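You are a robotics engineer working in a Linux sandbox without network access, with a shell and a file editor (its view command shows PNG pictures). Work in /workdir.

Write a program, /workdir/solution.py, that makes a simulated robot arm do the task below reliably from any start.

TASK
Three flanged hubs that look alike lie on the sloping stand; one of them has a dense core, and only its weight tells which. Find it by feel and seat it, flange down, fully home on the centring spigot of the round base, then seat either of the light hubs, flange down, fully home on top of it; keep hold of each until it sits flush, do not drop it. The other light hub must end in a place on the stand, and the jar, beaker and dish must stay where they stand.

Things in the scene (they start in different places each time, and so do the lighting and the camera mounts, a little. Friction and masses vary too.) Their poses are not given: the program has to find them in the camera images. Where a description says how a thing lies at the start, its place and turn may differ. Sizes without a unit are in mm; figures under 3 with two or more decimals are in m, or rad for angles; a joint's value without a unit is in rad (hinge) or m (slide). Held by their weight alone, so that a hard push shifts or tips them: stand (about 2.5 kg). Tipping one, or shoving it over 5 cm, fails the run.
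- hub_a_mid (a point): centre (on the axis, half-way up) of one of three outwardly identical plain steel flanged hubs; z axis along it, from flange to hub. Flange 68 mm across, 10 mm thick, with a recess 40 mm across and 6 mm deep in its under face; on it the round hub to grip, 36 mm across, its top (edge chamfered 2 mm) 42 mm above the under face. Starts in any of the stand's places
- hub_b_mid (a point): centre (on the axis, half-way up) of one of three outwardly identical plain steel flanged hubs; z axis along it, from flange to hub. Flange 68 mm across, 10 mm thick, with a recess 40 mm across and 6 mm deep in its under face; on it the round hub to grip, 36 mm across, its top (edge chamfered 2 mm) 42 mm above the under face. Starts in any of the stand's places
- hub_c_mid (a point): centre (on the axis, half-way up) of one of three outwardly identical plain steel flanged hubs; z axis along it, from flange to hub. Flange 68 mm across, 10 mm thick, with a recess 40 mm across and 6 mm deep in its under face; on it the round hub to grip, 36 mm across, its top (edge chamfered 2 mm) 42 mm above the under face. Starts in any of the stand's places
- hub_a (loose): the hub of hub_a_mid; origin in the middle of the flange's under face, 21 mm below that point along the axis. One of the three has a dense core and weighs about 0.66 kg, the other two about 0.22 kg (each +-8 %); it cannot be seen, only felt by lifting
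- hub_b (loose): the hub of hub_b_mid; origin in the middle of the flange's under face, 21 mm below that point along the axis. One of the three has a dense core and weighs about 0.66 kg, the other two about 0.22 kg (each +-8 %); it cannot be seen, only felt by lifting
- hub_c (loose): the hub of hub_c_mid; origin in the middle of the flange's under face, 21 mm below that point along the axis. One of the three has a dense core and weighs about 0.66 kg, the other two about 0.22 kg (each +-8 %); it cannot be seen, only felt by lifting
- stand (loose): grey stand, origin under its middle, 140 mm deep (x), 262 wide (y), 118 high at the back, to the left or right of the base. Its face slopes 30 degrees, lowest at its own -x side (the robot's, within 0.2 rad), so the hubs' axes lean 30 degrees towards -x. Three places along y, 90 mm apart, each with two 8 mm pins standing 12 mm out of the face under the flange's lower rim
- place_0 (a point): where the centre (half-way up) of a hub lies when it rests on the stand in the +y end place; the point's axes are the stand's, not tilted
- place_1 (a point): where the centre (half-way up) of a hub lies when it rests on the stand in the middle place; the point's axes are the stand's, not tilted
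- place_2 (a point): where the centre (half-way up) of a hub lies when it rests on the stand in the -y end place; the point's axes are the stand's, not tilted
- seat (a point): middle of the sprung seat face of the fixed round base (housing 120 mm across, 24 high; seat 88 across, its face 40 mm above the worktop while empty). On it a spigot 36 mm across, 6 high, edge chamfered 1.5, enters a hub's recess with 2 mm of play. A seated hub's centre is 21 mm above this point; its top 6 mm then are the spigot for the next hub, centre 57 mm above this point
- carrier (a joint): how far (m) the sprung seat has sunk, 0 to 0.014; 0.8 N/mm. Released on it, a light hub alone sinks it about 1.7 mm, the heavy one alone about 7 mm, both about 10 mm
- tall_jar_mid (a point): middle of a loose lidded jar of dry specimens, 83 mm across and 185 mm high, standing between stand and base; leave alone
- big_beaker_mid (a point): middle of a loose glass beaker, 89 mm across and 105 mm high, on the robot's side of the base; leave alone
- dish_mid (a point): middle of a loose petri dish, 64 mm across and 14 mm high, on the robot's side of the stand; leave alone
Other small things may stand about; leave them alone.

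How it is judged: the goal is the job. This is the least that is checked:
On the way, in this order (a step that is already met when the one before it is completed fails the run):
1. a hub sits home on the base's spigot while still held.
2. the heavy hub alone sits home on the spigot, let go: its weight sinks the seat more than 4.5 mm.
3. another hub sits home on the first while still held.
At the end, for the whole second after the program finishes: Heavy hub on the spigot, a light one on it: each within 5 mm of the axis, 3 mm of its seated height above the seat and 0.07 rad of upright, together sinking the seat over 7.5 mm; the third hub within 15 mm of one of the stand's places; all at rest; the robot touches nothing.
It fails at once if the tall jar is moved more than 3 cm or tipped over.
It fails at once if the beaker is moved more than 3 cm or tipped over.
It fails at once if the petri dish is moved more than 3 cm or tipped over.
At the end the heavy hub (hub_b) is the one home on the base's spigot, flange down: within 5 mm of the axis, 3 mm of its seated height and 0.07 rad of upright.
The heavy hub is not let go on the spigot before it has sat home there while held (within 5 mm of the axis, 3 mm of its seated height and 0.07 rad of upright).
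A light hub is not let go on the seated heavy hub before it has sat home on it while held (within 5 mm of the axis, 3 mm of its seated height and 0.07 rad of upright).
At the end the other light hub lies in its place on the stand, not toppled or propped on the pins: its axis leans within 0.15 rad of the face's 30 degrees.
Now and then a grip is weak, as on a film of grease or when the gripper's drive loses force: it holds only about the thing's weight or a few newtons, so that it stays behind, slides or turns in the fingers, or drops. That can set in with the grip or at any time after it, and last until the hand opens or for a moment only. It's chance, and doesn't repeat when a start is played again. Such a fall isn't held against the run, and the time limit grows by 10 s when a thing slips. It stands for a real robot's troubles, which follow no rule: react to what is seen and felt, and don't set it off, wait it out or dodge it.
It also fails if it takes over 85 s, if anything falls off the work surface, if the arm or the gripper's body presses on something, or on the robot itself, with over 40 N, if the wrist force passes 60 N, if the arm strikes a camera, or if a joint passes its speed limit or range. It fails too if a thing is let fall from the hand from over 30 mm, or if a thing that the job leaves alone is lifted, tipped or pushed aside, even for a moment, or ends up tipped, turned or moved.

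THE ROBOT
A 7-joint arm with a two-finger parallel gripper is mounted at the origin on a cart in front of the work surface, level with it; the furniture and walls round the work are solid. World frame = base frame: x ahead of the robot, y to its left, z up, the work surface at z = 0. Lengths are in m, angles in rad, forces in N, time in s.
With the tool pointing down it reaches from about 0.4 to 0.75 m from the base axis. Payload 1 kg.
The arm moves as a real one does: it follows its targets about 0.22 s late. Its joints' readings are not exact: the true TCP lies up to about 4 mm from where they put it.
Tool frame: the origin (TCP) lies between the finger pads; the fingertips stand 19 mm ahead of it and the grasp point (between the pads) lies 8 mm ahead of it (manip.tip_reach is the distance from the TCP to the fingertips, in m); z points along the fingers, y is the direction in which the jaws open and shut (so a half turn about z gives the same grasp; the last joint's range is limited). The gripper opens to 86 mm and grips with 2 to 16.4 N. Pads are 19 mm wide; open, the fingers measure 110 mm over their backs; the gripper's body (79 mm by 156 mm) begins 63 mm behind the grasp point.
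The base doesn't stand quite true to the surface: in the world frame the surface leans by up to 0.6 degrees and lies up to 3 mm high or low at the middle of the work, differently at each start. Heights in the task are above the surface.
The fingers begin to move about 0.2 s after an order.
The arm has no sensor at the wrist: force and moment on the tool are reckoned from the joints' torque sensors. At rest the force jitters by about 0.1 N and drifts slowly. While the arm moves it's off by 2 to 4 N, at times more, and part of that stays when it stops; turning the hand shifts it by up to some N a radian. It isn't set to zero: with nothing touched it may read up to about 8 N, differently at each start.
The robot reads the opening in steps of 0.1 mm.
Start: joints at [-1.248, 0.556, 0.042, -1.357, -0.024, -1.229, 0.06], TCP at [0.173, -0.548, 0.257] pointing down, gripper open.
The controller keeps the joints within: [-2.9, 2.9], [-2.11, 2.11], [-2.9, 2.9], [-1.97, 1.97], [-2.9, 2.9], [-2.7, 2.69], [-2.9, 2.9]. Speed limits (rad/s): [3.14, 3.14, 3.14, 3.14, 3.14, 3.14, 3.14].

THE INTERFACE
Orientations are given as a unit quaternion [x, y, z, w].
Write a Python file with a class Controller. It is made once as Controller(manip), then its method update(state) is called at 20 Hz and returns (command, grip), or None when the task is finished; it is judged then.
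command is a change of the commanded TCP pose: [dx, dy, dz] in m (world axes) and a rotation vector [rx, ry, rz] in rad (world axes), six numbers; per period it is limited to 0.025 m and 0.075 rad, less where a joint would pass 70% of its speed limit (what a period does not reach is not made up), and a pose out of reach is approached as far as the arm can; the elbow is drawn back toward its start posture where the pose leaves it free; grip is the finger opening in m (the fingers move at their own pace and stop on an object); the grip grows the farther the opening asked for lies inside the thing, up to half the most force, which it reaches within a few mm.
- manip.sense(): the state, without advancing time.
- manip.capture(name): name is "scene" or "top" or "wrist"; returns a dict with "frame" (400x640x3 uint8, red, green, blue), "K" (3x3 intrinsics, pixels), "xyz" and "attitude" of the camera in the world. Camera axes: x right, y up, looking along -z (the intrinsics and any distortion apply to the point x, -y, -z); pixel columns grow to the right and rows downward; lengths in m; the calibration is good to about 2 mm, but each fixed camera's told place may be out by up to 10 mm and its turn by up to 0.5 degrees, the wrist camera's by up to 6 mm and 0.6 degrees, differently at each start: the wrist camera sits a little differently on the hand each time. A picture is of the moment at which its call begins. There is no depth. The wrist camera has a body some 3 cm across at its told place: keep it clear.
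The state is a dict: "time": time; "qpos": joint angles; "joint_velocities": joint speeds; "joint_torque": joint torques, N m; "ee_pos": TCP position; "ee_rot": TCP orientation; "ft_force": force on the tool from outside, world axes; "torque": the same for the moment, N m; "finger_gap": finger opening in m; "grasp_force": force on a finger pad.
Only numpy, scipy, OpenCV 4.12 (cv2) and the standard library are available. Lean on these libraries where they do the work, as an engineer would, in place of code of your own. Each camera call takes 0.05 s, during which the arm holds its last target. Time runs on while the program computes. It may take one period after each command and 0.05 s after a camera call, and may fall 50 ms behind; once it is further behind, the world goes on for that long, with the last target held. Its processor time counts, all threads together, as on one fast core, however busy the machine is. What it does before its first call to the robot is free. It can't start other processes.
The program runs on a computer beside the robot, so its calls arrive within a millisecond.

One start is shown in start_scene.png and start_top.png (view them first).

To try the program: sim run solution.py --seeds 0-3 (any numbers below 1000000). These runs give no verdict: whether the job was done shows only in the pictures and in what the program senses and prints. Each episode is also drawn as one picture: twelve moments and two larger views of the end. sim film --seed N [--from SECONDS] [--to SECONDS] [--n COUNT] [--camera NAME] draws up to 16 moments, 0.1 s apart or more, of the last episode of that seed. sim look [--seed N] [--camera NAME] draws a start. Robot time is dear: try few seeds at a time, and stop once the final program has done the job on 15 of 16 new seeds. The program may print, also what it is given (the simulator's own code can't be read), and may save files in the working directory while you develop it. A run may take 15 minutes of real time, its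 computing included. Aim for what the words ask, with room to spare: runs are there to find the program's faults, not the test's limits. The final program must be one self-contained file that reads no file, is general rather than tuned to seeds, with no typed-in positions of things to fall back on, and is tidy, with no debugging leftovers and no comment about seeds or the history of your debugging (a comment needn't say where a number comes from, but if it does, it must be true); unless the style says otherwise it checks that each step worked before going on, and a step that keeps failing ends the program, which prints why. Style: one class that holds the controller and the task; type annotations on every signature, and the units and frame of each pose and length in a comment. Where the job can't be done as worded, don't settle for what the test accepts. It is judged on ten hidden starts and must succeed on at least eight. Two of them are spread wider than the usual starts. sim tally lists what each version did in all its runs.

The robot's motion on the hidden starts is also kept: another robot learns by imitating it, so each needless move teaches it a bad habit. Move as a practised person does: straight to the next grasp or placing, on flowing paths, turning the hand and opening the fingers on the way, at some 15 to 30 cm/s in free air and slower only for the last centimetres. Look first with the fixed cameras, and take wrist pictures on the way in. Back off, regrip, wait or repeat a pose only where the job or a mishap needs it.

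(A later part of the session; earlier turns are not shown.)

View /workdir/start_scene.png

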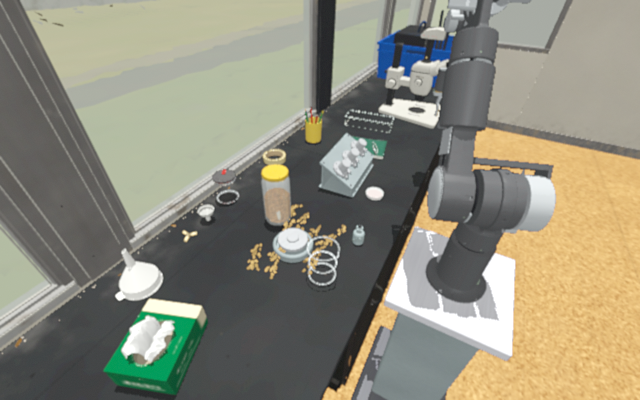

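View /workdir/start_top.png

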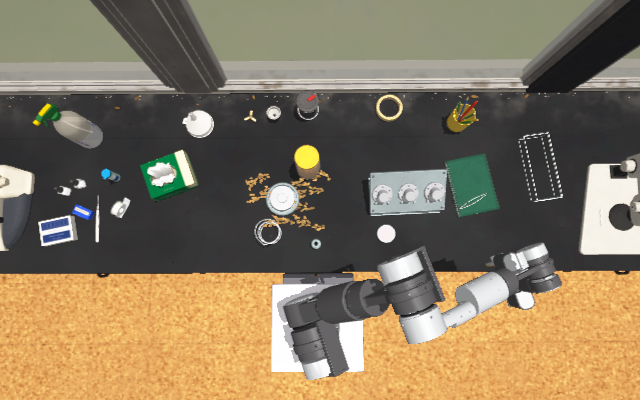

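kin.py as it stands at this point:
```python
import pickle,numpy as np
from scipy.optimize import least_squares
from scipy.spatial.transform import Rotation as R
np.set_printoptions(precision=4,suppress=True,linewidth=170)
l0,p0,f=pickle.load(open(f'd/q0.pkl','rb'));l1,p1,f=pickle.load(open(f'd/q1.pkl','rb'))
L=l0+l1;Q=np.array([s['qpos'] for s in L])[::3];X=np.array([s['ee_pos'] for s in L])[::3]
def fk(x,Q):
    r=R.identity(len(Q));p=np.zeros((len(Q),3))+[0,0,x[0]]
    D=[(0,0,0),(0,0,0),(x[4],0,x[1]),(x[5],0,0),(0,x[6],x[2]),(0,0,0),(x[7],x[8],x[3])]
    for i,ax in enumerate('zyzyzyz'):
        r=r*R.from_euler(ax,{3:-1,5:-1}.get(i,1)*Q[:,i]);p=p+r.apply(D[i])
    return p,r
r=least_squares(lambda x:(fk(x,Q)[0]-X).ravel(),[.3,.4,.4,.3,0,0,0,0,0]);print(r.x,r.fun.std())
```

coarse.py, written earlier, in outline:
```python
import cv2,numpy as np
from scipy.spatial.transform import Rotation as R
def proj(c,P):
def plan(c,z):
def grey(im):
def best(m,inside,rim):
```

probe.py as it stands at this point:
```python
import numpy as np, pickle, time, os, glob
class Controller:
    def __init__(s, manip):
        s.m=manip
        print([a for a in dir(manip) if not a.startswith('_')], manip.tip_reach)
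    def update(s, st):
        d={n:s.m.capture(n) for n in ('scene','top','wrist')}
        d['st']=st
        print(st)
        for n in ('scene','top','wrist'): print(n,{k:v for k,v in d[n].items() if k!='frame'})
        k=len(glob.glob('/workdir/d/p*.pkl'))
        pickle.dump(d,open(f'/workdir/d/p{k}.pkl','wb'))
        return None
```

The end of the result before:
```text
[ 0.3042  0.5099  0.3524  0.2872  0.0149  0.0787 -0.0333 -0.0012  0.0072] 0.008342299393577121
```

```bash
cd /workdir; cat > kin.py <<'E'
import pickle,numpy as np
from scipy.spatial.transform import Rotation as R
np.set_printoptions(precision=4,suppress=True,linewidth=170)
l0,p0,f=pickle.load(open(f'd/q0.pkl','rb'));l1,p1,f=pickle.load(open(f'd/q1.pkl','rb'))
L=l0+l1;Q=np.array([s['qpos'] for s in L]);X=np.array([s['ee_pos'] for s in L])
r=R.identity(len(Q));A=[np.tile(np.eye(3)[:,2:],(len(Q),1,1))]
for i,ax in enumerate('zyzyzyz'):
    r=r*R.from_euler(ax,{3:-1,5:-1}.get(i,1)*Q[:,i]);M=r.as_matrix()
    A.append(M[:,:,[0,1]] if ax=='z' else M[:,:,[0,2]])
A=np.concatenate(A,2).reshape(-1,15);x=np.linalg.lstsq(A,X.ravel(),rcond=None)[0];print(x[0],x[1:].reshape(-1,2),(A@x-X.ravel()).std())
O=R.from_quat([s['ee_rot'] for s in L]);print((r.inv()*O*R.from_euler('z',np.pi)).magnitude().max())
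E
python3 kin.py
```

```text
0.2822099999999991 [[-0.      0.0943]
 [ 0.      0.4531]
 [ 0.     -0.0725]
 [-0.      0.3519]
 [-0.     -0.0459]
 [-0.      0.2902]
 [ 0.     -0.    ]] 3.3572236818244127e-15
9.017647332936655e-16
```

```bash
cd /workdir; cat > pad.py <<'E'
import pickle,cv2,numpy as np,itertools
from coarse import *
from scipy.optimize import least_squares
np.set_printoptions(precision=2,suppress=True,linewidth=170)
out=[]
for q,ks in ((0,(4,6)),(1,(2,3,7))):
  l,p,f=pickle.load(open(f'd/q{q}.pkl','rb'))
  for k in ks:
    c,st=p[k];im=c['frame'].astype('f4');o=(im[...,0]-im[...,2])/(im[...,0]+im[...,2]+10)
    m=(o>0.25).astype('u1');n,lab,stt,cen=cv2.connectedComponentsWithStats(m)
    Rt=R.from_quat(st['ee_rot'])
    def hull(s,d):
        B=np.array(list(itertools.product((-.0095,.0095),(s*st['finger_gap']/2,s*(st['finger_gap']/2+.003)),(-.003,.019))))
        return cv2.convexHull(proj(c,Rt.apply(B-d)+st['ee_pos']).astype('f4'))
    def cm(h):M=cv2.moments(h);return np.array([M['m10'],M['m01']])/M['m00']
    ids=[1+np.argmin(np.linalg.norm(cen[1:]-cm(hull(s,0)),axis=1)+1000*(stt[1:,4]<100)) for s in(-1,1)]
    r=least_squares(lambda d:np.r_[cm(hull(-1,d/1000))-cen[ids[0]],cm(hull(1,d/1000))-cen[ids[1]]],np.ones(3),diff_step=.05)
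    print(q,k,r.x,r.fun,[stt[i,4]/cv2.contourArea(hull(s,r.x/1000)) for i,s in zip(ids,(-1,1))])
    v=cv2.resize(c['frame'],None,fx=8,fy=8,interpolation=cv2.INTER_CUBIC)
    for s in(-1,1):cv2.polylines(v,[((hull(s,r.x/1000)+.5)*8).astype('i4')],True,(0,255,0),1)
    out.append(np.vstack([v[int(cen[i][1]*8)-300:int(cen[i][1]*8)+300,int(cen[i][0]*8)-170:int(cen[i][0]*8)+170] for i in ids]))
cv2.imwrite('d/W.png',np.hstack(out)[...,::-1])
E
python3 pad.py
```

View /workdir/d/W.png

```text
0 4 [2.3  3.72 4.63] [ 0.   -0.34  0.    0.34] [np.float64(1.0547350154446833), np.float64(1.0520173378298179)]
0 6 [2.49 3.75 4.45] [ 0.   -0.08  0.    0.08] [np.float64(1.0460029924814307), np.float64(1.0265003903121583)]
1 2 [ 3.31 -2.35  5.25] [ 0.   -0.71  0.    0.71] [np.float64(1.0700406386803836), np.float64(1.0706468706860535)]
1 3 [ 3.27 -2.33  5.26] [ 0.   -0.73  0.    0.73] [np.float64(1.064770972524895), np.float64(1.0751218286857902)]
1 7 [ 3.25 -2.47  5.08] [ 0.01 -0.44  0.    0.44] [np.float64(1.0088001012412813), np.float64(0.9202708458066109)]
```

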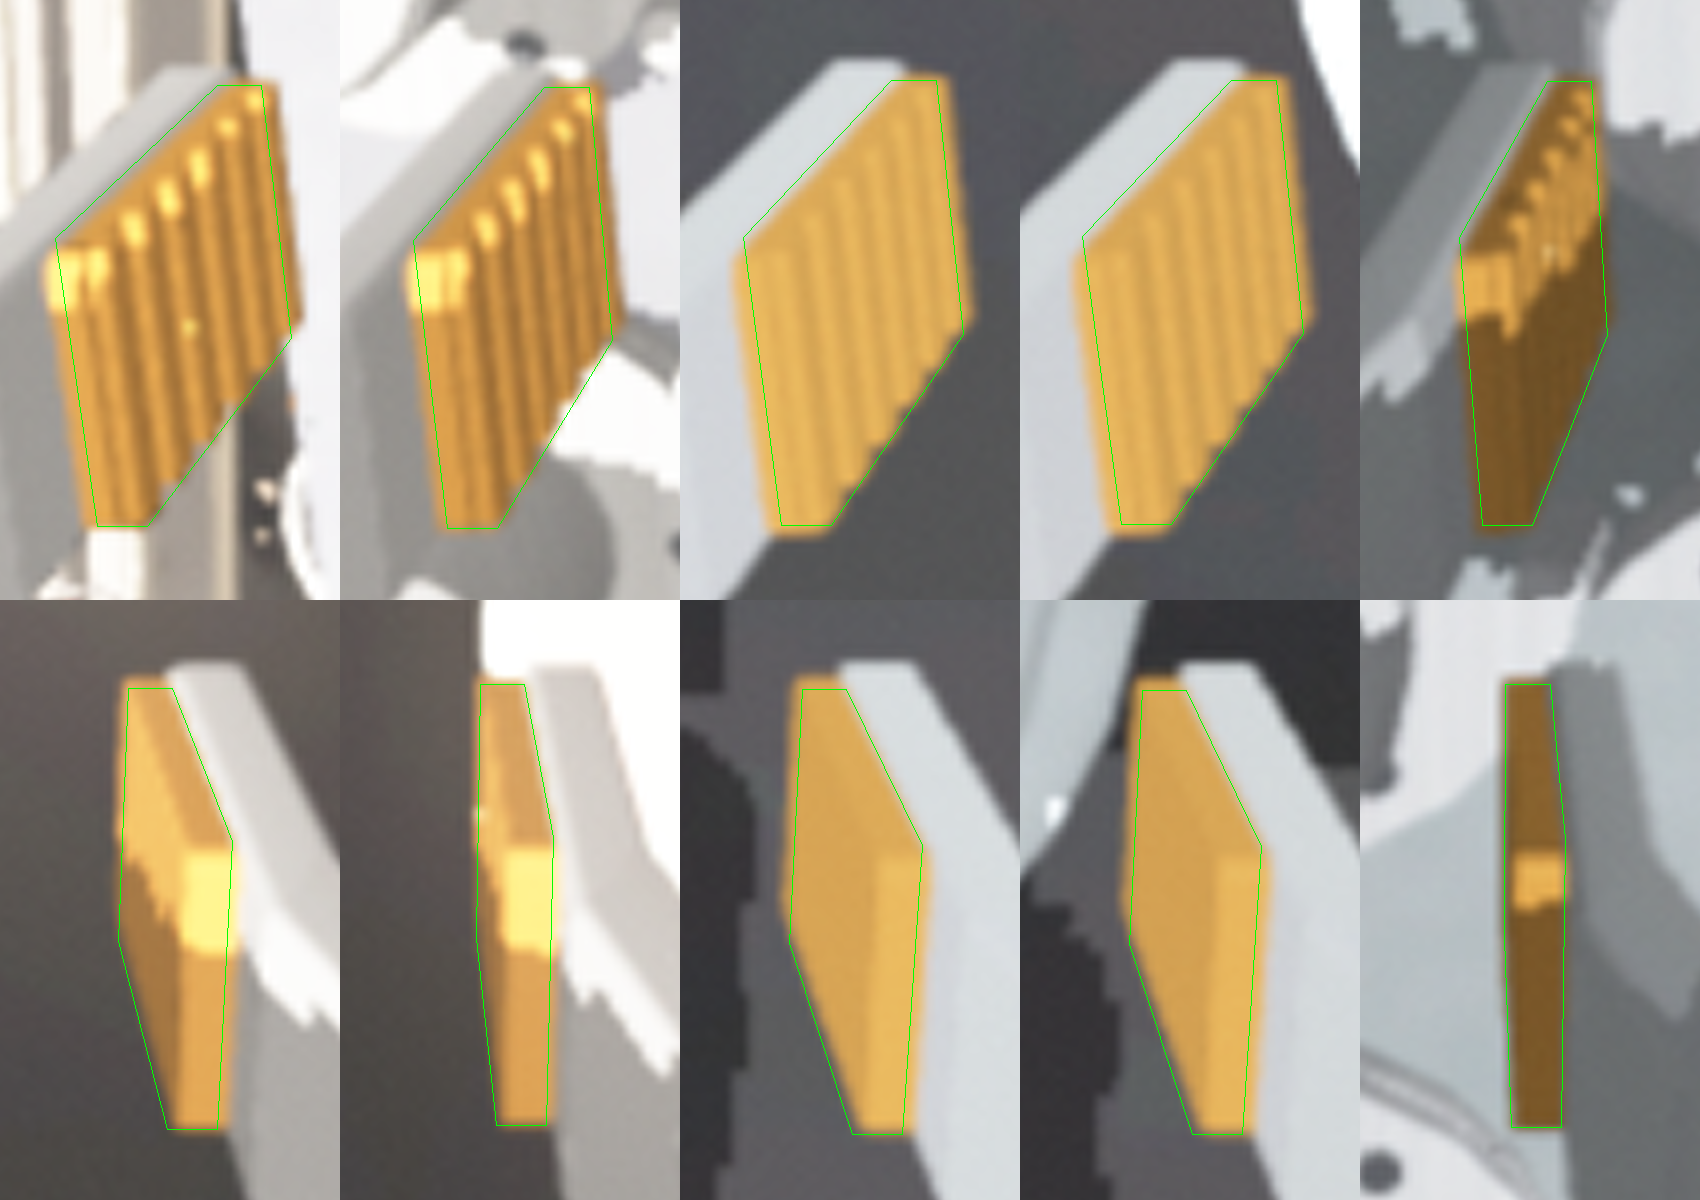

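```bash
cd /workdir; cat > solution.py <<'E'
"""Find the heavy hub by weighing, seat it on the base, and seat a light hub on it.

Units are m, rad, N and s; image measures are in pixels. A Pose is a 4x4 matrix, in the
world frame unless its comment names another. A hub's own frame has its origin in the middle
of the flange's under face and z towards the top; the base's has its origin on the worktop.
"""
from collections import deque
from itertools import permutations, product
from types import SimpleNamespace
from typing import Any, Callable, Generator, Optional, Sequence

import cv2
import numpy as np
from scipy.spatial.transform import Rotation

Array = np.ndarray
Pose = np.ndarray
View = SimpleNamespace  # a picture: K, camera (Pose), tool (Pose), light, shade, free
Body = SimpleNamespace  # a tracked thing: pose, cov (6x6, shift and turn), parts, in_hand, seen
Steps = Generator[None, None, Any]  # yields once a control period

UP = np.array([0.0, 0.0, 1.0])
PERIOD = 0.05  # s

# Things, in m in their own frames. A part is a convex solid given by its (radius, height) rims.
HUB_PARTS = (((0.034, 0.0), (0.034, 0.010)), ((0.018, 0.010), (0.018, 0.040), (0.016, 0.042)))
HOLE_CIRCLE, FLANGE_TOP = 0.027, 0.010  # the flange's six dark bolt holes: radius, height
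HUB_WIDTH, HUB_STEP = 0.036, 0.036  # width to grip; height that a stacked hub adds
HOUSING = ((0.060, 0.0), (0.060, 0.020), (0.0588, 0.0228), (0.056, 0.024))
SEAT_RADIUS, SEAT_HEIGHT, SPIGOT_HEIGHT = 0.044, 0.040, 0.006
SINK_HEAVY, SINK_BOTH = 0.007, 0.010  # how far the seat sinks
SLOPE, PITCH, PLACE_HEIGHT = np.pi / 6, 0.090, 0.078  # stand: rad; places' spacing and height
JAR_RADIUS, JAR_HEIGHT = 0.042, 0.185
HEAVY_WEIGHT, LIGHT_WEIGHT = 6.5, 2.2  # N

# Arm: joint axis (1 = y, 2 = z), its sign, and the offset (m) to the next joint.
SHOULDER_HEIGHT = 0.2822
LINKS = ((2, 1, (0, 0.0943, 0)), (1, 1, (0, 0, 0.4531)), (2, 1, (0, -0.0725, 0)),
         (1, -1, (0, 0, 0.3519)), (2, 1, (0, -0.0459, 0)), (1, -1, (0, 0, 0.2902)),
         (2, 1, (0, 0, 0)))
EASY_JOINTS = np.array([[-2.7, -1.9, -1.0, -1.88, -1.6, -2.4, -2.5],
                        [2.7, 1.9, 1.0, -0.45, 1.6, -0.30, 2.5]])  # rad, well inside the limits
ARM_DELAY, ARM_LAG = 0.166, 0.091  # s: dead time and time constant behind the targets

# Hand, in m in the tool frame.
GRASP_POINT = np.array([0.0, 0.0, 0.008])
PAD_X, PAD_Z, PAD_THICKNESS = (-0.0095, 0.0095), (-0.006, 0.015), 0.003  # visible orange pad
OPEN, SHUT = 0.060, 0.020  # finger openings asked for
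GRIP_HEIGHT = 0.028  # of the grasp point above a hub's under face

SPEED, ACCELERATION, TURN_RATE = 0.25, 0.55, 0.9  # m/s, m/s^2, rad/s
CARRY_HEIGHT = 0.175  # m, TCP: a held flange clears the stand and the beaker
CLEARANCE = 0.025  # m, kept from the jar


class Controller:
    """Runs the task as a generator that moves a reference pose, which the arm is made to follow."""

    def __init__(self, manip: Any) -> None:
        self.manip = manip
        self.task = self.run()
        self.state: dict = {}
        self.tool: Pose = np.eye(4)  # measured
        self.reference: Pose = np.eye(4)  # where the tool should go
        self.expected: Pose = np.eye(4)  # the reference as a lagging arm follows it
        self.sent: Pose = np.eye(4)  # sum of all commands
        self.trim = np.zeros(6)  # m and rad, world axes: added to the reference
        self.trimming = True
        self.history: deque = deque(maxlen=12)  # (time, reference)
        self.forces: deque = deque(maxlen=200)  # (time, upward force on the tool)
        self.opening = 0.086  # m
        self.last_picture = -1.0  # s
        self.mount_fits: list[Array] = []  # m, tool frame: wrist camera's shift from its told place
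        self.hubs: list[Body] = []
        self.places: list[Pose] = []  # of a hub at rest in each place of the stand
        self.base = Body()
        self.jar = np.zeros(2)  # m, world x and y
        self.held: Optional[Body] = None  # its pose is in the tool frame

    # ------------------------------------------------------------------ control

    def update(self, state: dict) -> Optional[tuple[Array, float]]:
        """Advance the task; return the change of the TCP target (m, rad, world) and the opening."""
        elapsed = state["time"] - self.state.get("time", state["time"])
        self.state = state
        self.tool = self.pose(state["ee_pos"], Rotation.from_quat(state["ee_rot"]).as_matrix())
        self.forces.append((state["time"], state["ft_force"][2]))
        if not self.history:
            self.reference = self.expected = self.sent = self.tool
            self.history.append((state["time"], self.tool))
        self.update_trim(elapsed)
        try:
            next(self.task)
        except StopIteration:
            return None
        except RuntimeError as reason:
            print(f"Stopped: {reason}")
            return None
        self.history.append((self.clock(), self.reference))
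        step = self.difference(self.nudge(self.reference, self.trim), self.sent)
        step /= max(1.0, np.linalg.norm(step[:3]) / 0.0245, np.linalg.norm(step[3:]) / 0.073)
        self.sent = self.nudge(self.sent, step)
        return step, self.opening

    def update_trim(self, elapsed: float) -> None:
        """Integrate away the part of the tracking error that the arm's lag does not explain."""
        times = [time for time, _ in self.history]
        ahead = np.array([self.difference(pose, self.expected) for _, pose in self.history])
        then = self.state["time"] - ARM_DELAY - elapsed / 2
        delayed = np.array([np.interp(then, times, column) for column in ahead.T])
        self.expected = self.nudge(self.expected, delayed * (1 - np.exp(-elapsed / ARM_LAG)))
        if self.trimming:
            speed = np.linalg.norm(delayed[:3]) / ARM_LAG
            gain = 1.5 / (1 + speed / 0.1)  # 1/s
            self.trim += gain * min(elapsed, 0.1) * self.difference(self.expected, self.tool)
            self.trim = np.clip(self.trim, -0.04, 0.04)

    def clock(self) -> float:
        return self.manip.sense()["time"]

    def force_since(self, start: float) -> float:
        """Mean upward force (N) on the tool since a time (s)."""
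        return float(np.mean([force for time, force in self.forces if time >= start]))

    # ----------------------------------------------------------------- geometry

    @staticmethod
    def pose(position: Sequence[float], rotation: Array = np.eye(3)) -> Pose:
        pose = np.eye(4)
        pose[:3, :3], pose[:3, 3] = rotation, position
        return pose

    @staticmethod
    def turn(rotation_vector: Sequence[float]) -> Array:
        return cv2.Rodrigues(np.asarray(rotation_vector, float))[0]

    @staticmethod
    def apply(pose: Pose, points: Array) -> Array:
        return points @ pose[:3, :3].T + pose[:3, 3]

    @classmethod
    def nudge(cls, pose: Pose, change: Array) -> Pose:
        """Shift (m) and turn (rad) a pose about its origin, in the axes of its parent frame."""
        return cls.pose(pose[:3, 3] + change[:3], cls.turn(change[3:]) @ pose[:3, :3])

    @classmethod
    def shifted(cls, pose: Pose, shift: Array) -> Pose:
        return cls.pose(pose[:3, 3] + shift, pose[:3, :3])

    @staticmethod
    def difference(pose: Pose, origin: Pose) -> Array:
        """The nudge that takes origin to pose."""
        turn = Rotation.from_matrix(pose[:3, :3] @ origin[:3, :3].T).as_rotvec()
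        return np.r_[pose[:3, 3] - origin[:3, 3], turn]

    @staticmethod
    def swing(axis: Array, onto: Array) -> Array:
        """The least rotation that takes one direction onto another."""
        return Rotation.align_vectors(onto, axis)[0].as_matrix()

    @staticmethod
    def rims(part: Sequence[tuple[float, float]], count: int = 60) -> Array:
        """Points (m, the thing's frame) round the rims of a part."""
        angle = np.linspace(0, 2 * np.pi, count, endpoint=False)
        return np.vstack([np.c_[radius * np.cos(angle), radius * np.sin(angle), np.full(count, z)]
                          for radius, z in part])

    # ------------------------------------------------------------------- vision

    def project(self, view: View, pose: Pose, points: Array) -> Array:
        """Pixels of points (m) given in the frame of a pose."""
        rays = self.apply(np.linalg.inv(view.camera) @ pose, points) * (1, -1, -1)
        return (rays @ view.K.T)[:, :2] / np.maximum(rays[:, 2:], 0.01)

    def hull(self, view: View, pose: Pose, points: Array) -> Array:
        return cv2.convexHull(self.project(view, pose, points).astype(np.float32))

    @staticmethod
    def sample(image: Array, pixels: Array) -> Array:
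        """Image values at a grid (rows, columns, 2) of pixels; zero outside the image."""
        return cv2.remap(image, pixels.astype(np.float32), None, cv2.INTER_LINEAR)

    def picture(self, name: str) -> View:
        state = self.manip.sense()
        shot = self.manip.capture(name)
        view = View(K=shot["K"], frame=shot["frame"], gap=state["finger_gap"], time=state["time"])
        view.camera = self.pose(shot["xyz"], Rotation.from_quat(shot["attitude"]).as_matrix())
        view.tool = self.pose(state["ee_pos"], Rotation.from_quat(state["ee_rot"]).as_matrix())
        return view

    def wrist_picture(self) -> View:
        """A picture with its camera pose calibrated and the hand masked out."""
        view = self.picture("wrist")
        self.last_picture = view.time
        if self.held is None and len(self.mount_fits) < 15:
            self.fit_mount(view)
        if self.mount_fits:
            view.camera[:3, 3] += view.tool[:3, :3] @ np.median(self.mount_fits, axis=0)
        red, green, blue = cv2.split(view.frame)
        view.light = cv2.min(cv2.min(red, green), blue).astype(np.float32)  # grey things stand out
        view.free = np.full(red.shape, 255, np.uint8)
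        for block in self.hand_blocks(view.gap):
            cv2.fillConvexPoly(view.free, self.hull(view, view.tool, block).astype(np.int32), 0)
        return view

    @staticmethod
    def hand_blocks(gap: float) -> list[Array]:
        """Corners (m, tool frame) of convex blocks that cover the hand's body and fingers."""
        blocks = [np.array(list(product((-0.04, 0.04), (-0.078, 0.078), (-0.055, -0.10))))]
        for side in (-1, 1):
            tip = product((-0.011, 0.011), (-0.001, 0.009), (0.019, -0.008))
            root = product((-0.014, 0.014), (0.004, 0.028), (-0.045,))
            slide = product((-0.022, 0.022), (0.004, 0.060), (-0.042, -0.055))
            for corners in ([*tip, *root], list(slide)):
                blocks.append((np.array(corners) + (0, gap / 2, 0)) * (1, side, 1))
        return blocks

    def fit_mount(self, view: View) -> None:
        """Measure the wrist camera's shift on the hand from where it sees the two orange pads."""
        red, _, blue = cv2.split(view.frame.astype(np.float32))
        orange = (red - blue > 0.25 * (red + blue + 10)).astype(np.uint8)
        _, _, stats, centres = cv2.connectedComponentsWithStats(orange)
        pads = [np.array(list(product(PAD_X, (side * view.gap / 2,
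                                              side * (view.gap / 2 + PAD_THICKNESS)), PAD_Z)))
                for side in (-1, 1)]

        def blobs(shift: Array) -> Array:
            moments = [cv2.moments(self.hull(view, view.tool, pad - shift)) for pad in pads]
            return np.array([(m["m10"] / m["m00"], m["m01"] / m["m00"], m["m00"]) for m in moments])

        found = []
        for column, row, area in blobs(np.zeros(3)):
            near = np.linalg.norm(centres - (column, row), axis=1) < 22
            match = np.flatnonzero(near & (abs(stats[:, cv2.CC_STAT_AREA] / area - 1.05) < 0.2))
            if len(match) != 1:
                return
            found.extend(centres[match[0]])
        shift = np.zeros(3)
        for _ in range(3):
            now = blobs(shift)[:, :2].ravel()
            slopes = [(blobs(shift + 1e-3 * axis)[:, :2].ravel() - now) / 1e-3 for axis in np.eye(3)]
            shift += np.linalg.lstsq(np.transpose(slopes), found - now, rcond=None)[0]
        if np.abs(shift).max() < 0.012:
            self.mount_fits.append(shift)

    def survey(self) -> None:
        """Find the stand, the base and the jar, to a centimetre or two, in the top picture."""
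        view = self.picture("top")
        cell = 0.004  # m
        grid = np.stack(np.meshgrid(np.arange(0.26, 0.88, cell), np.arange(-0.62, 0.62, cell),
                                    indexing="ij"), -1)
        x, y = np.mgrid[-42:43, -42:43] * cell

        def plan(height: float, low: tuple, high: tuple) -> Array:
            pixels = self.project(view, self.pose(height * UP),
                                  np.pad(grid.reshape(-1, 2), ((0, 0), (0, 1))))
            colour = self.sample(view.frame, pixels.reshape(grid.shape))
            return cv2.inRange(cv2.cvtColor(colour, cv2.COLOR_RGB2HSV), low, high) / np.float32(255)

        def match(mask: Array, distance: Array) -> tuple[float, Array]:
            inside, round_it = distance < 0, (distance > 0) & (distance < 0.013)
            kernel = (inside / inside.sum() - round_it / round_it.sum()).astype(np.float32)
            score = cv2.filter2D(mask, -1, kernel, borderType=cv2.BORDER_CONSTANT)
            return score.max(), grid[score > score.max() - 0.02].mean(axis=0)

        grey = (0, 0, 95), (180, 60, 255)
        mask, stands = plan(PLACE_HEIGHT, *grey), []
        for yaw in np.arange(-0.36, 0.37, 0.04):
            deep, wide = x * np.cos(yaw) + y * np.sin(yaw), y * np.cos(yaw) - x * np.sin(yaw)
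            stands.append((*match(mask, np.maximum(abs(deep) - 0.078, abs(wide) - 0.131)), yaw))
        stand_score, stand, yaw = max(stands, key=lambda found: found[0])
        base_score, base = match(plan(0.024, *grey), np.hypot(x, y) - HOUSING[0][0])
        jar_score, self.jar = match(plan(JAR_HEIGHT, (20, 110, 120), (38, 255, 255)),
                                    np.hypot(x, y) - JAR_RADIUS)
        if min(stand_score, base_score, jar_score) < 0.5:
            raise RuntimeError("the top camera does not show the stand, the base and the jar")
        self.set_places(np.r_[stand, PLACE_HEIGHT], yaw)
        self.hubs = [self.body(place, HUB_PARTS, (0.015, 0.015, 0.005), 0.03)
                     for place in self.places]
        self.base = self.body(self.pose(np.r_[base, 0.0]), self.base_parts(0.0),
                              (0.012, 0.012, 0.004), 0.003)

    def set_places(self, middle: Array, yaw: float) -> None:
        """Lay out the places from the middle one's position (m, world) and the stand's yaw."""
        face = self.turn(yaw * UP) @ self.turn((0, -SLOPE, 0))
        self.places = [self.pose(middle + step * PITCH * face[:, 1], face) for step in (1, 0, -1)]

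    @staticmethod
    def base_parts(sink: float) -> tuple:
        return HOUSING, ((SEAT_RADIUS, 0.024), (SEAT_RADIUS, SEAT_HEIGHT - sink))

    @staticmethod
    def body(pose: Pose, parts: tuple, spread: Sequence[float], tilt: float) -> Body:
        """A tracked thing, unsure by spread (m, per axis) and tilt (rad); its spin is unknown."""
        cov = np.diag(np.square([*spread, tilt, tilt, tilt]))
        cov[3:, 3:] += np.outer(pose[:3, 2], pose[:3, 2]) * (0.3 if parts is HUB_PARTS else 0) ** 2
        return Body(pose=pose, cov=cov, parts=parts, in_hand=False, seen=-1.0, eye=None)

    def find_holes(self, view: View, pose: Pose, free: Array, reach: float) -> tuple[Array, Array]:
        """Bolt holes of a hub within reach (m) of a pose: points (m, hub frame) and their pixels."""
        cell = 0.0007  # m, of the flange's plane drawn flat
        half = int((HOLE_CIRCLE + reach + 0.007) / cell)
        flat = np.array([[cell, 0, -half * cell], [0, cell, -half * cell], [0, 0, FLANGE_TOP],
                         [0, 0, 1]])
        to_pixels = view.K * (1, -1, -1) @ (np.linalg.inv(view.camera) @ pose @ flat)[:3]
        size, flags = (2 * half + 1,) * 2, cv2.INTER_LINEAR | cv2.WARP_INVERSE_MAP
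        light = cv2.warpPerspective(view.light, to_pixels, size, flags=flags)
        ring = cv2.circle(np.zeros((13, 13), np.uint8), (6, 6), 6, 1)
        around = cv2.erode(light, ring)
        depth = np.log((around + 8) / (cv2.GaussianBlur(light, None, 1.0) + 8))
        peaks = (depth > 0.17) & (depth == cv2.dilate(depth, np.ones((9, 9))))
        peaks &= cv2.warpPerspective(free, to_pixels, size, flags=flags) > 250
        offsets = np.mgrid[-5:6, -5:6]
        spots = []
        for row, column in np.argwhere(peaks[5:-5, 5:-5]) + 5:
            patch = light[row - 5:row + 6, column - 5:column + 6]
            weight = np.clip(0.9 * around[row, column] - patch, 0, None) * (np.hypot(*offsets) < 5.5)
            down, across = (offsets * weight).sum(axis=(1, 2)) / weight.sum()
            spots.append(complex(column + across - half, row + down - half) * cell)
        spots = np.array(spots[:40])
        hexagon = np.exp(1j * np.pi / 3 * np.arange(6))
        best, matched = 2.0, (np.zeros((0, 3)), np.zeros((0, 2)))
        for (first, second), steps in product(permutations(spots, 2), (1, 2)):
            spoke = (second - first) / (hexagon[steps] - 1)
            centre = first - spoke
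            if abs(abs(spoke) - HOLE_CIRCLE) > 0.0035 or abs(centre) > reach:
                continue
            spoke *= hexagon[-round(np.angle(spoke) / (np.pi / 3)) % 6]
            misses = abs(centre + spoke * hexagon[:, None] - spots)
            hit = misses.min(axis=1) < 0.003
            score = hit.sum() - 0.5 * abs(centre) / reach - misses.min(axis=1)[hit].sum() / 0.01
            if score > best:
                seen = spots[misses.argmin(axis=1)[hit]]
                pixels = self.project(view, pose, np.c_[seen.real, seen.imag,
                                                        np.full(len(seen), FLANGE_TOP)])
                best, matched = score, (self.rims([(HOLE_CIRCLE, FLANGE_TOP)], 6)[hit], pixels)
        return matched

    def find_outline(self, view: View, pose: Pose, parts: tuple, free: Array,
                     reach: float) -> tuple[Array, Array, Array]:
        """Where a light thing's outline meets the dark bench, within reach (px) of the expected.

        Returns points on its rims (m, its frame), the pixels found for them and the normals there.
        """
        clouds = [self.rims(part) for part in parts]
        hulls = [self.hull(view, pose, cloud) for cloud in clouds]
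        points, normals = [], []
        for cloud, hull in zip(clouds, hulls):
            pixels = self.project(view, pose, cloud)
            rim = cv2.convexHull(pixels.astype(np.float32), returnPoints=False)[:, 0]
            along = pixels[np.roll(rim, -1)] - pixels[np.roll(rim, 1)]
            outer = [all(other is hull or cv2.pointPolygonTest(other, pixel, True) < -2
                         for other in hulls) for pixel in pixels[rim]]
            points.append(cloud[rim][outer])
            normals.append((along[:, ::-1] * (1, -1))[outer])
        points, normals = np.vstack(points), np.vstack(normals)
        if not len(points):
            return points, normals, normals
        normals /= np.linalg.norm(normals, axis=1, keepdims=True) + 1e-9
        pixels = self.project(view, pose, points)
        steps = np.arange(-reach - 3, reach + 3.1, 0.5)
        lines = pixels[:, None] + steps[:, None] * normals[:, None]
        light = self.sample(view.light, lines)
        visible = self.sample(free, lines) > 250
        inner, outer, beyond = light[:, :-9], light[:, 6:-3], light[:, 9:]
        bench = np.percentile(view.light[::8, ::8], 30)
        edge = (np.maximum(outer, beyond) < 1.5 * bench + 10) & visible[:, :-9] & visible[:, 9:]
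        contrast = np.log((inner + 8) / (outer + 8)) * edge
        rows, at = np.arange(len(points)), contrast.argmax(axis=1)
        keep = contrast[rows, at] > 0.55
        window = np.clip(at[:, None] + np.arange(-2, 8), 0, len(steps) - 2)
        fall = np.clip(light[rows[:, None], window] - light[rows[:, None], window + 1], 0, None) ** 2
        offset = (fall * (steps[window] + 0.25)).sum(axis=1) / (fall.sum(axis=1) + 1e-9)
        return points[keep], (pixels + offset[:, None] * normals)[keep], normals[keep]

    def track(self, view: View, body: Body, hidden_by: Sequence[Body] = ()) -> bool:
        """Update a thing's pose from its holes and outline (a robust iterated Kalman step)."""
        parent = view.tool if body.in_hand else np.eye(4)
        free = view.free.copy()
        for other in hidden_by:
            for part in other.parts:
                hull = self.hull(view, view.tool @ other.pose if other.in_hand else other.pose,
                                 self.rims(part, 16) * (1.1, 1.1, 1)).astype(np.int32)
                cv2.fillConvexPoly(free, hull, 0)
        cov = body.cov.copy()
        eye = view.camera[:3, 3]
        if body.eye is not None and not body.in_hand:  # the arm's own errors change as it moves
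            cov[:3, :3] += np.eye(3) * (0.02 * np.linalg.norm(eye - body.eye) + 0.0001) ** 2
        distance = np.linalg.norm((parent @ body.pose)[:3, 3] - eye)
        reach = min(0.003 + 2.5 * np.sqrt(cov[:3, :3].diagonal().max()), 0.035)
        holes, hole_pixels = np.zeros((0, 3)), np.zeros((0, 2))
        if body.parts is HUB_PARTS:
            unhidden = free.copy()
            boss = self.hull(view, parent @ body.pose, self.rims(HUB_PARTS[1], 16))
            if reach < 0.008:
                cv2.fillConvexPoly(unhidden, boss.astype(np.int32), 0)
            holes, hole_pixels = self.find_holes(view, parent @ body.pose, unhidden, reach)
            if not len(holes):
                return False
            widths = (0.0, 3.0)
        else:
            widths = (max(round(reach / distance * view.K[0, 0]), 4), 5.0, 3.0)
        prior, pose = np.linalg.inv(cov), body.pose
        for width in widths:
            rim, rim_pixels, normals = self.find_outline(view, parent @ pose, body.parts, free, width)
            if width == 0:
                rim, rim_pixels, normals = rim[:0], rim_pixels[:0], normals[:0]
            points = np.vstack([holes, holes, rim])
            pixels = np.vstack([hole_pixels, hole_pixels, rim_pixels])
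            normals = np.vstack([np.repeat(np.eye(2), len(holes), axis=0), normals])
            noise = np.r_[np.full(2 * len(holes), 0.3), np.full(len(rim), 1.2)]  # px
            if len(points) < 6:
                return False
            for tolerance in (width + 3, width / 2 + 1.5, width / 4 + 1.0, width / 8 + 0.7):  # px
                now = self.project(view, parent @ pose, points)
                slopes = np.transpose([
                    ((self.project(view, parent @ self.nudge(pose, 1e-5 * axis), points) - now)
                     * normals).sum(axis=1) / 1e-5 for axis in np.eye(6)])
                miss = ((pixels - now) * normals).sum(axis=1)
                if width == 0:
                    tolerance = np.inf
                weight = 1 / (noise * (1 + (miss / tolerance) ** 2)) ** 2
                information = prior + slopes.T * weight @ slopes
                pull = slopes.T @ (weight * miss) - prior @ self.difference(pose, body.pose)
                pose = self.nudge(pose, np.linalg.solve(information, pull))
        good = abs(miss) < 1.2
        if len(holes):
            if good[:2 * len(holes)].reshape(2, -1).all(axis=0).sum() < 3:
                return False
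        elif good.sum() < 14 or np.linalg.norm(normals[good].mean(axis=0)) > 0.85:
            return False
        body.pose, body.cov, body.seen, body.eye = pose, np.linalg.inv(information), view.time, eye
        return True

    def watch_stand(self, view: View, indices: Sequence[int]) -> None:
        """Track the hubs that lie on the stand, and fit the stand's places to them."""
        for index in indices:
            self.track(view, self.hubs[index])
        seen = [index for index in indices if self.hubs[index].seen == view.time]
        if len(seen) < 2:
            return
        centres = np.array([self.hubs[index].pose[:3, 3] for index in seen])
        steps = PITCH * (1 - np.array(seen))
        along = np.polyfit(steps, centres, 1)[0]
        if abs(np.linalg.norm(along) - 1) > 0.05:
            return
        along[2] = 0.0
        before = self.places[1]
        self.set_places((centres - np.outer(steps, along)).mean(axis=0),
                        np.arctan2(-along[0], along[1]))
        moved = (self.places[1] - before)[:2, 3]  # the top camera's error, which the others share
        self.jar += moved
        if self.base.seen < 0:
            self.base.pose[:2, 3] += moved
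        for hub, place in zip(self.hubs, self.places):
            if hub.seen < 0:
                hub.pose = place.copy()

    def watch_held(self, view: View) -> bool:
        """Track the hub in the hand, and find it again if it has slid or turned between the pads."""
        held = self.held
        held.cov += np.diag(np.square([0.0002, 0.00005, 0.0002, 0.001, 0.006, 0.003]))
        if self.track(view, held):
            return True
        for slide, angle in product((0.0, 0.008, 0.016), (0.0, 0.2, -0.2, 0.4, -0.4)):
            about_pads = self.pose(GRASP_POINT, self.turn((0, angle, 0))) @ self.pose(-GRASP_POINT)
            guess = self.grasped(about_pads @ held.pose @ self.pose(-slide * UP), 0.005, 0.12)
            if self.track(view, guess):
                self.held = guess
                return True
        return False

    def grasped(self, pose: Pose, spread: float, tilt: float) -> Body:
        """A hub at a pose in the tool frame, free (m, rad) only in the plane of the pads."""
        hub = self.body(pose, HUB_PARTS, (spread, 0.0015, spread), 0.012)
        hub.cov[4, 4] += tilt ** 2
        hub.in_hand = True
        return hub

    # ----------------------------------------------------------------- planning

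    def strain(self, poses: Array) -> Array:
        """By how much (rad) each tool pose takes the arm, elbow up, out of its easy range."""
        count = len(poses)
        joints = np.tile([0.0, 0.7, 0.0, -1.4, 0.0, -0.9, 0.0], (count, 1))
        joints[:, 0] = np.arctan2(poses[:, 1, 3], poses[:, 0, 3])
        heading = np.arctan2(poses[:, 1, 0], poses[:, 0, 0])
        joints[:, 6] = (joints[:, 0] - heading + np.pi) % (2 * np.pi) - np.pi
        for _ in range(7):
            rotation, position = np.eye(3)[None], np.tile(SHOULDER_HEIGHT * UP, (count, 1))
            axes, origins = [], []
            for angle, (axis, sign, offset) in zip(joints.T, LINKS):
                rotation = rotation @ Rotation.from_rotvec(
                    np.outer(sign * angle, np.eye(3)[axis])).as_matrix()
                axes.append(sign * rotation[:, :, axis])
                origins.append(position)
                position = position + rotation @ np.array(offset, float)
            jacobian = np.concatenate([np.cross(axes, position - origins), axes], 2).transpose(1, 2, 0)
            jacobian[:, :, 2] = 0.0
            tool = rotation * (-1, -1, 1)
            error = np.c_[poses[:, :3, 3] - position,
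                          np.cross(tool, poses[:, :3, :3], axis=1).sum(axis=2) / 2]
            damped = jacobian @ jacobian.transpose(0, 2, 1) + 1e-4 * np.eye(6)
            step = jacobian.transpose(0, 2, 1) @ np.linalg.solve(damped, error[..., None])
            joints += np.clip(step[..., 0], -0.5, 0.5)
        beyond = np.maximum(EASY_JOINTS[0] - joints, joints - EASY_JOINTS[1]).clip(0)
        return beyond.max(axis=1) + 10 * np.linalg.norm(error[:, :3], axis=1)

    def hand_points(self, load: Optional[Pose] = None) -> Array:
        """Points (m, tool frame) over the hand, its camera and a hub held at the pose load."""
        body = product((-0.04, 0, 0.04), np.linspace(-0.078, 0.078, 7), (-0.055, -0.085, -0.12))
        fingers = product((-0.012, 0.012), (-0.045, 0.045), (0.019, -0.015, -0.04))
        camera = product((0.05, 0.085), (-0.03, 0.0, 0.035), (-0.11, -0.14))
        points = np.array([*body, *fingers, *camera])
        if load is None:
            return points
        return np.vstack([points, self.apply(load, self.rims(HUB_PARTS[0][:1], 12))])

    def hazard(self, poses: Array, load: Optional[Pose] = None) -> Array:
        """Cost of each tool pose: zero when it is in easy reach and well clear of the jar."""
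        points = self.hand_points(load) @ poses[:, :3, :3].transpose(0, 2, 1) + poses[:, None, :3, 3]
        beside = np.linalg.norm(points[..., :2] - self.jar, axis=2) - JAR_RADIUS
        above = points[..., 2] - JAR_HEIGHT
        gap = np.hypot(beside.clip(0), above.clip(0)) + np.maximum(beside, above).clip(None, 0)
        return 200 * (CLEARANCE - gap.min(axis=1)).clip(0) + 12 * self.strain(poses)

    def choose_grip(self, hub: Pose) -> Pose:
        """The tool's pose in the hub's frame for gripping it.

        The jaws close square to the hub's axis. The hand may lean about the jaws' axis, which
        brings the wrist within the elbow's range and the hand's body away from the jar.
        """
        options = np.array(list(product(np.radians(np.arange(-100, 101, 10)),
                                        np.radians(np.arange(0, 41, 5)))))
        turns = Rotation.from_euler("ZYX", np.c_[options, np.full(len(options), np.pi)]).as_matrix()
        grips = np.array([self.pose(GRIP_HEIGHT * UP - turn @ GRASP_POINT, turn) for turn in turns])
        poses = hub @ grips
        cost = np.maximum(self.hazard(poses), self.hazard(poses @ self.pose(-0.05 * UP)))
        cost += 0.25 * options[:, 0] ** 2 + 1.5 * options[:, 1] ** 2
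        return grips[cost.argmin()]

    def carrying(self, position: Array, axis: Array, rotation: Array) -> Pose:
        """The tool pose nearest a rotation that has the held hub at a position, along an axis."""
        rotation = self.swing(rotation @ self.held.pose[:3, 2], axis) @ rotation
        return self.pose(position - rotation @ self.held.pose[:3, 3], rotation)

    def choose_heading(self, seat: Array) -> Array:
        """The tool's rotation for seating the held hub at a position (m, world)."""
        upright = self.carrying(seat, UP, self.tool[:3, :3])
        yaws = np.radians(np.arange(-120, 121, 10))
        poses = np.array([self.carrying(seat, UP, self.turn(yaw * UP) @ upright[:3, :3])
                          for yaw in yaws])
        raised = poses + np.outer(np.r_[0.1 * UP, 0], (0, 0, 0, 1))
        cost = np.maximum(self.hazard(poses), self.hazard(raised)) + 0.25 * yaws ** 2
        return poses[cost.argmin(), :3, :3]

    def path(self, corners: Sequence[Array], turn: Array, count: int) -> tuple[Array, Array]:
        """A way from the reference pose through rounded corners (m, world), turning (rad) on the way.

        Returns evenly spaced poses, and for each its share of the turn.
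        """
        corners = np.array([self.reference[:3, 3], *corners])
        legs = np.linalg.norm(np.diff(corners, axis=0), axis=1) + 1e-9
        shares = np.full(len(legs), 0.5)
        shares[[0, -1]] = 0.65
        t = np.linspace(0, 1, 16)[:, None]
        curve = [corners[:1]]
        for i in range(1, len(legs)):
            enter = (corners[i - 1] - corners[i]) * min(shares[i - 1], 0.07 / legs[i - 1])
            leave = (corners[i + 1] - corners[i]) * min(shares[i], 0.07 / legs[i])
            curve.append(corners[i] + (1 - t) ** 2 * enter + t ** 2 * leave)
        curve = np.vstack([*curve, corners[-1:]])
        length = np.r_[0, np.cumsum(np.linalg.norm(np.diff(curve, axis=0), axis=1) + 1e-9)]
        at = np.linspace(0, length[-1], count)
        first, last = (0.5 * legs[0], length[-1] - 0.7 * legs[-1]) if len(legs) > 2 else (0, at[-1])
        share = np.clip((at - first) / (last - first), 0, 1)
        share = share ** 2 * (3 - 2 * share)
        poses = np.tile(np.eye(4), (count, 1, 1))
        poses[:, :3, 3] = np.transpose([np.interp(at, length, column) for column in curve.T])
        poses[:, :3, :3] = (Rotation.from_rotvec(np.outer(share, turn)).as_matrix()
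                            @ self.reference[:3, :3])
        return poses, share

    def route(self, goal: Pose, leave: Array, enter: Array) -> list[Array]:
        """Corners (m, world) of the shortest easy way to a goal, past the jar or over it.

        It starts along the direction leave and arrives from the direction enter.
        """
        start, end = self.reference[:3, 3], goal[:3, 3]
        ways = []
        for height in CARRY_HEIGHT + np.array([0.0, 0.02, 0.045, 0.075]):
            out = start + leave * max((height - start[2]) / leave[2], 0.0)
            into = end + enter * max((height - end[2]) / enter[2], 0.06)
            first = [out] if start[2] < height - 0.01 else [start + 0.01 * (into - start)]
            ways.append([*first, into, end])
            if (start[1] - self.jar[1]) * (end[1] - self.jar[1]) < 0:
                ways += [[*first, np.array([self.jar[0] + aside, self.jar[1], height]), into, end]
                         for aside in (-0.14, -0.115, -0.09, 0.0, 0.09, 0.115)]
        turn = self.difference(goal, self.reference)[3:]
        poses = np.array([self.path(way, turn, 20)[0] for way in ways])
        hazard = self.hazard(poses.reshape(-1, 4, 4), self.held and self.held.pose).reshape(len(ways), -1)
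        length = np.linalg.norm(np.diff(poses[..., :3, 3], axis=1), axis=2).sum(axis=1)
        return ways[np.argmin(length + hazard.max(axis=1) + hazard.mean(axis=1))]

    # ------------------------------------------------------------------- motion

    def travel(self, corners: Sequence[Array], goal: Callable[[], Pose],
               look: Optional[Callable[[], Any]] = None, speed: float = SPEED,
               arrive: float = 0.0) -> Steps:
        """Move through corners (m, world) to a goal that the pictures taken by look keep refining.

        The last centimetres are slow; arrive (m/s) is the speed left at the end. Returns False
        as soon as look does.
        """
        planned = goal()
        turn = self.difference(planned, self.reference)[3:]
        poses, share = self.path([*corners[:-1], planned[:3, 3]], turn, 120)
        steps = np.diff(poses[:, :3, 3], axis=0)
        stride = max(np.linalg.norm(steps, axis=1).mean(), 1e-6)
        left = stride * np.arange(len(poses))[::-1]
        bend = np.r_[0, np.linalg.norm(np.diff(steps, axis=0), axis=1), 0] / stride ** 2
        limit = np.minimum.reduce([
            np.full(len(poses), speed), np.sqrt(1.5 * ACCELERATION / (bend + 1e-6)), 0.035 + 2.5 * left,
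            TURN_RATE * stride / (np.linalg.norm(turn) * np.gradient(share) + 1e-9)])
        limit[[0, -1]] = 0.0, arrive
        apart = abs(left[:, None] - left)
        speeds = np.sqrt((limit ** 2 + 2 * ACCELERATION * apart).min(axis=1))
        times = np.r_[0, np.cumsum(2 * stride / (speeds[1:] + speeds[:-1]))]
        time, clock, correction = 0.0, self.clock() - PERIOD, np.zeros(6)
        while time < times[-1]:
            if look and self.state["time"] > self.last_picture + 0.27 and look() is False:
                return False
            elapsed = min(self.clock() - clock, 2 * PERIOD)
            time, clock = time + elapsed, self.clock()
            index = min(np.searchsorted(times, time), len(times) - 1)
            before = np.clip((times[index] - time) / (times[index] - times[index - 1]), 0, 1)
            pose = self.nudge(poses[index], before * self.difference(poses[index - 1], poses[index]))
            correction += (self.difference(goal(), planned) - correction) * min(elapsed / 0.2, 1)
            self.reference = self.nudge(pose, correction * min(2 * time / times[-1], 1))
            yield
        return True

    def move(self, goal: Pose, speed: float = SPEED) -> Steps:
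        yield from self.travel([goal[:3, 3]], lambda: goal, speed=speed)

    def wait(self, duration: float) -> Steps:
        end = self.state["time"] + duration
        while self.state["time"] < end - 1e-3:
            yield

    def settle(self, goal: Callable[[], Pose], tolerance: float, patience: float = 1.5) -> Steps:
        """Stay on a goal until the tool is within a tolerance (m) of it; False if it never is."""
        end = self.state["time"] + patience
        while self.state["time"] < end:
            self.reference = self.nudge(self.reference, 0.5 * self.difference(goal(), self.reference))
            if np.linalg.norm(self.difference(goal(), self.tool)[:3]) < tolerance:
                return True
            yield
        return False

    def close_hand(self) -> Steps:
        """Shut the fingers; return whether they have stopped on a hub."""
        self.opening, self.trimming = SHUT, False
        end, gap = self.state["time"] + 1.5, np.inf
        while self.state["time"] < end:
            if self.state["grasp_force"] > 1.0 and gap - self.state["finger_gap"] < 0.0002:
                break
            gap = self.state["finger_gap"]
            yield
        self.trimming = True
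        return abs(self.state["finger_gap"] - HUB_WIDTH) < 0.004

    def open_hand(self) -> Steps:
        self.opening, self.trimming = OPEN, False
        end = self.state["time"] + 1.5
        while self.state["finger_gap"] < HUB_WIDTH + 0.008:
            if self.state["time"] > end:
                raise RuntimeError("the fingers do not open")
            yield
        self.held, self.trimming = None, True

    # --------------------------------------------------------------------- task

    def pick(self, index: int, on_stand: Sequence[int], hop: bool) -> Steps:
        """Go to a hub, grip it and lift it clear; return its weight (N)."""
        hub = self.hubs[index]
        grip = self.choose_grip(self.places[index])

        def goal() -> Pose:
            return self.pose(hub.pose[:3, 3], self.places[index][:3, :3]) @ grip

        def look() -> None:
            self.watch_stand(self.wrist_picture(), on_stand)

        self.opening = OPEN
        leave, enter = -self.reference[:3, 2], -goal()[:3, 2]
        if hop:
            corners = [self.reference[:3, 3] + 0.065 * leave, goal()[:3, 3] + 0.065 * enter, goal()[:3, 3]]
        else:
            corners = self.route(goal(), leave, enter)
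        yield from self.travel(corners, goal, look)
        if hub.seen < 0:
            raise RuntimeError("hub not seen")
        arrived = self.state["time"]
        yield from self.settle(goal, 0.0012)
        look()
        self.opening = SHUT
        yield from self.wait(0.2)
        empty = self.force_since(arrived - 0.3)
        if not (yield from self.close_hand()):
            raise RuntimeError("no hub in fingers")
        self.held = self.grasped(np.linalg.inv(self.tool) @ hub.pose, 0.001, 0.02)
        self.watch_held(self.wrist_picture())
        self.rest = self.tool @ self.held.pose
        before = self.held.pose
        yield from self.move(self.shifted(self.reference, 0.012 * UP))
        yield from self.wait(0.35)
        start = self.state["time"]
        yield from self.wait(0.45)
        ok = self.watch_held(self.wrist_picture())
        weight = empty - self.force_since(start)
        self.empty = empty
        print(f"{self.state['time']:.1f} hub {index} w {weight:.2f} seen {ok} slip {1000*self.difference(self.held.pose, before).round(4)} F {self.state['grasp_force']:.1f} gap {self.state['finger_gap']:.4f}")
        return weight

    def put_back(self, index: int) -> Steps:
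        place, rotation = self.places[index], self.tool[:3, :3]
        goal = self.carrying(self.rest[:3, 3] + 0.0005 * (place[:3, 0] + place[:3, 2]), self.rest[:3, 2], rotation)
        yield from self.move(goal)
        yield from self.settle(lambda: goal, 0.002)
        yield from self.open_hand()

    def seat(self, index: int, below: Optional[Body]) -> Steps:
        """Carry the held hub to the base and seat it, on the hub below if there is one."""
        def support() -> Array:
            if below is None:
                return self.base.pose[:3, 3] + SEAT_HEIGHT * UP
            return below.pose[:3, 3] + HUB_STEP * UP

        def goal(height: float) -> Pose:
            return self.carrying(support() + height * UP, UP, heading)

        def look() -> bool:
            view = self.wrist_picture()
            ok = self.watch_held(view)
            near = np.linalg.norm(self.tool[:2, 3] - support()[:2]) < 0.2
            if near and below is None:
                self.track(view, self.base, [self.held])
            elif near:
                self.track(view, below, [self.held])
            return self.state["finger_gap"] > HUB_WIDTH - 0.005

        heading = self.choose_heading(support())
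        hover = SPIGOT_HEIGHT + 0.004
        if not (yield from self.travel(self.route(goal(hover), UP, UP), lambda: goal(hover), look)):
            raise RuntimeError("dropped")
        yield from self.settle(lambda: goal(hover), 0.001)
        look()
        start = self.force_since(self.state["time"] - 0.5)
        sink = SINK_HEAVY if below is None else SINK_BOTH - SINK_HEAVY
        yield from self.travel([None], lambda: goal(-sink), speed=0.025)
        yield from self.wait(0.5)
        look()
        hub = self.tool @ self.held.pose
        print(f"{self.state['time']:.1f} pressed {self.force_since(self.state['time'] - 0.25) - start:.2f} off {1000*(hub[:3,3]-support()).round(4)} axis {hub[:2,2].round(3)}")
        yield from self.open_hand()
        self.hubs[index] = self.body(hub, HUB_PARTS, (0.001, 0.001, 0.002), 0.01)
        self.track(self.wrist_picture(), self.hubs[index])
        print('released', 1000*(self.hubs[index].pose[:3,3]-support()).round(4), self.hubs[index].pose[:2,2].round(3))

    def run(self) -> Steps:
        self.survey()
        order = sorted(range(3), key=lambda i: -np.linalg.norm(self.places[i][:2, 3] - self.jar))
        for index in order:
            weight = yield from self.pick(index, range(3), index != order[0])
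            if weight > (HEAVY_WEIGHT + LIGHT_WEIGHT) / 2:
                break
            yield from self.put_back(index)
        else:
            raise RuntimeError("none of the hubs is heavy")
        heavy = index
        yield from self.seat(heavy, None)
        rest = [i for i in range(3) if i != heavy]
        light = 1 if 1 in rest else order[0]
        yield from self.pick(light, rest, False)
        yield from self.seat(light, self.hubs[heavy])
        yield from self.move(self.reference @ self.pose(-0.06 * UP))
        yield from self.wait(0.3)
        print('mount', 1000*np.median(self.mount_fits, axis=0).round(4), len(self.mount_fits), 1000*np.std(self.mount_fits, axis=0).round(4))
E
cat > devtail.py <<'E'

import pickle as _pk, time as _tm, copy as _cp, traceback as _tb, os as _os
_Base = Controller
class Controller(_Base):
    def __init__(s, m):
        super().__init__(m); s.L=[]; s.V=[]; s.TR=[]; s.key=None
    def picture(s, name):
        v=super().picture(name); s.V.append(v); v.name=name
        if s.key is None: s.key=int(v.camera[0,3]*1e6)%100000
        return v
    def track(s, view, body, hidden_by=(), **k):
        b0=_cp.copy(body); b0.cov=body.cov.copy(); b0.pose=body.pose.copy()
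        ok=super().track(view, body, hidden_by, **k)
        s.TR.append((len(s.V)-1,b0,[_cp.copy(h) for h in hidden_by],ok,body.pose.copy()))
        return ok
    def update(s, st):
        t=_tm.process_time()
        try: r=super().update(st)
        except Exception: _tb.print_exc(file=__import__('sys').stdout); r=None
        s.L.append(dict(st,ref=s.reference,exp=s.expected,trim=s.trim.copy(),op=s.opening,cpu=_tm.process_time()-t,held=None if s.held is None else s.held.pose))
        if r is None:
            for v in s.V: v.__dict__.pop('light',None)
            _pk.dump(dict(L=s.L,V=s.V,TR=s.TR,jar=s.jar,base=s.base,places=s.places,mount=s.mount_fits),open(f'/workdir/d/r{s.key}.pkl','wb')); print('log',s.key)
        return r
E
cat > dev.sh <<'E'
#!/bin/bash
cd /workdir; cat solution.py devtail.py $2 > dev.py; sim run dev.py --seeds $1 > d/out.txt 2>&1; cat d/out.txt | grep -v "drawn, picture" | cut -c1-220
python3 - <<'P'
import re,os
t=open('/workdir/d/out.txt').read()
for blk in re.split(r'(?m)^seed ',t)[1:]:
    m=re.search(r'log (\d+)',blk)
    if m: os.replace(f'/workdir/d/r{m[1]}.pkl','/workdir/d/s%s.pkl'%re.match(r'\d+',blk)[0])
P
E
chmod +x dev.sh; cat > off.py <<'E'
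import pickle,numpy as np,time
from solution import *
np.set_printoptions(precision=3,suppress=True,linewidth=170)
for k in range(12):
    d=pickle.load(open(f'd/p{k}.pkl','rb'))
    class M:
        def sense(s): return d['st']
        def capture(s,n): return d[n]
    c=Controller(M());t=time.time();c.survey();t1=time.time()-t
    o=[]
    c.reference=c.tool=c.pose(d['st']['ee_pos'],Rotation.from_quat(d['st']['ee_rot']).as_matrix())
    for p in c.places:
        t=time.time();g=c.choose_grip(p);t2=time.time()-t
        o.append((np.degrees(Rotation.from_matrix(g[:3,:3]).as_euler('ZYX')[:2]).round(),c.hazard(np.array([p@g])).round(2)))
    t=time.time();r=c.route(p@g,UP,-(p@g)[:3,2]);t3=time.time()-t
    print(k,c.places[1][:2,3],c.jar,*[f'{a}{b}' for a,b in o],'%.3f %.3f %.3f'%(t1,t2,t3),len(r))
E
python3 off.py
```

```text
0 [0.534 0.244] [ 0.58  -0.012] [0. 0.][0.] [ 0. 10.][0.] [ 0. 20.][0.] 0.297 0.028 0.041 4
1 [ 0.62  -0.206] [0.568 0.024] [0. 0.][0.] [0. 0.][0.] [0. 0.][0.] 0.286 0.025 0.009 3
2 [ 0.586 -0.318] [0.54 0.  ] [0. 0.][0.] [0. 0.][0.] [0. 0.][0.] 0.263 0.024 0.009 3
3 [0.638 0.218] [ 0.612 -0.004] [0. 0.][0.] [0. 0.][0.] [20.  5.][0.] 0.263 0.024 0.035 4
4 [0.562 0.174] [ 0.544 -0.032] [0. 5.][0.] [ 0. 15.][0.] [60. 25.][0.] 0.263 0.026 0.037 4
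5 [ 0.444 -0.198] [ 0.608 -0.032] [ 0. 35.][0.] [-20.  25.][0.] [-20.  15.][0.] 0.271 0.025 0.009 3
6 [0.546 0.21 ] [ 0.528 -0.028] [0. 5.][0.] [ 0. 15.][0.] [ 0. 20.][0.] 0.262 0.024 0.033 4
7 [ 0.648 -0.218] [0.576 0.008] [-30.  10.][0.] [0. 5.][0.] [0. 0.][0.] 0.263 0.024 0.009 3
8 [0.534 0.206] [ 0.538 -0.004] [ 0. 10.][0.] [ 0. 15.][0.] [50. 30.][0.] 0.248 0.023 0.032 4
9 [ 0.488 -0.282] [0.62  0.036] [-30.  15.][0.] [0. 5.][0.] [0. 0.][0.] 0.253 0.024 0.009 3
10 [0.548 0.266] [0.552 0.   ] [0. 0.][0.] [ 0. 10.][0.] [ 0. 15.][0.] 0.204 0.015 0.020 4
11 [0.616 0.172] [ 0.516 -0.012] [0. 0.][0.] [0. 5.][0.] [50. 15.][0.] 0.204 0.014 0.019 4
```

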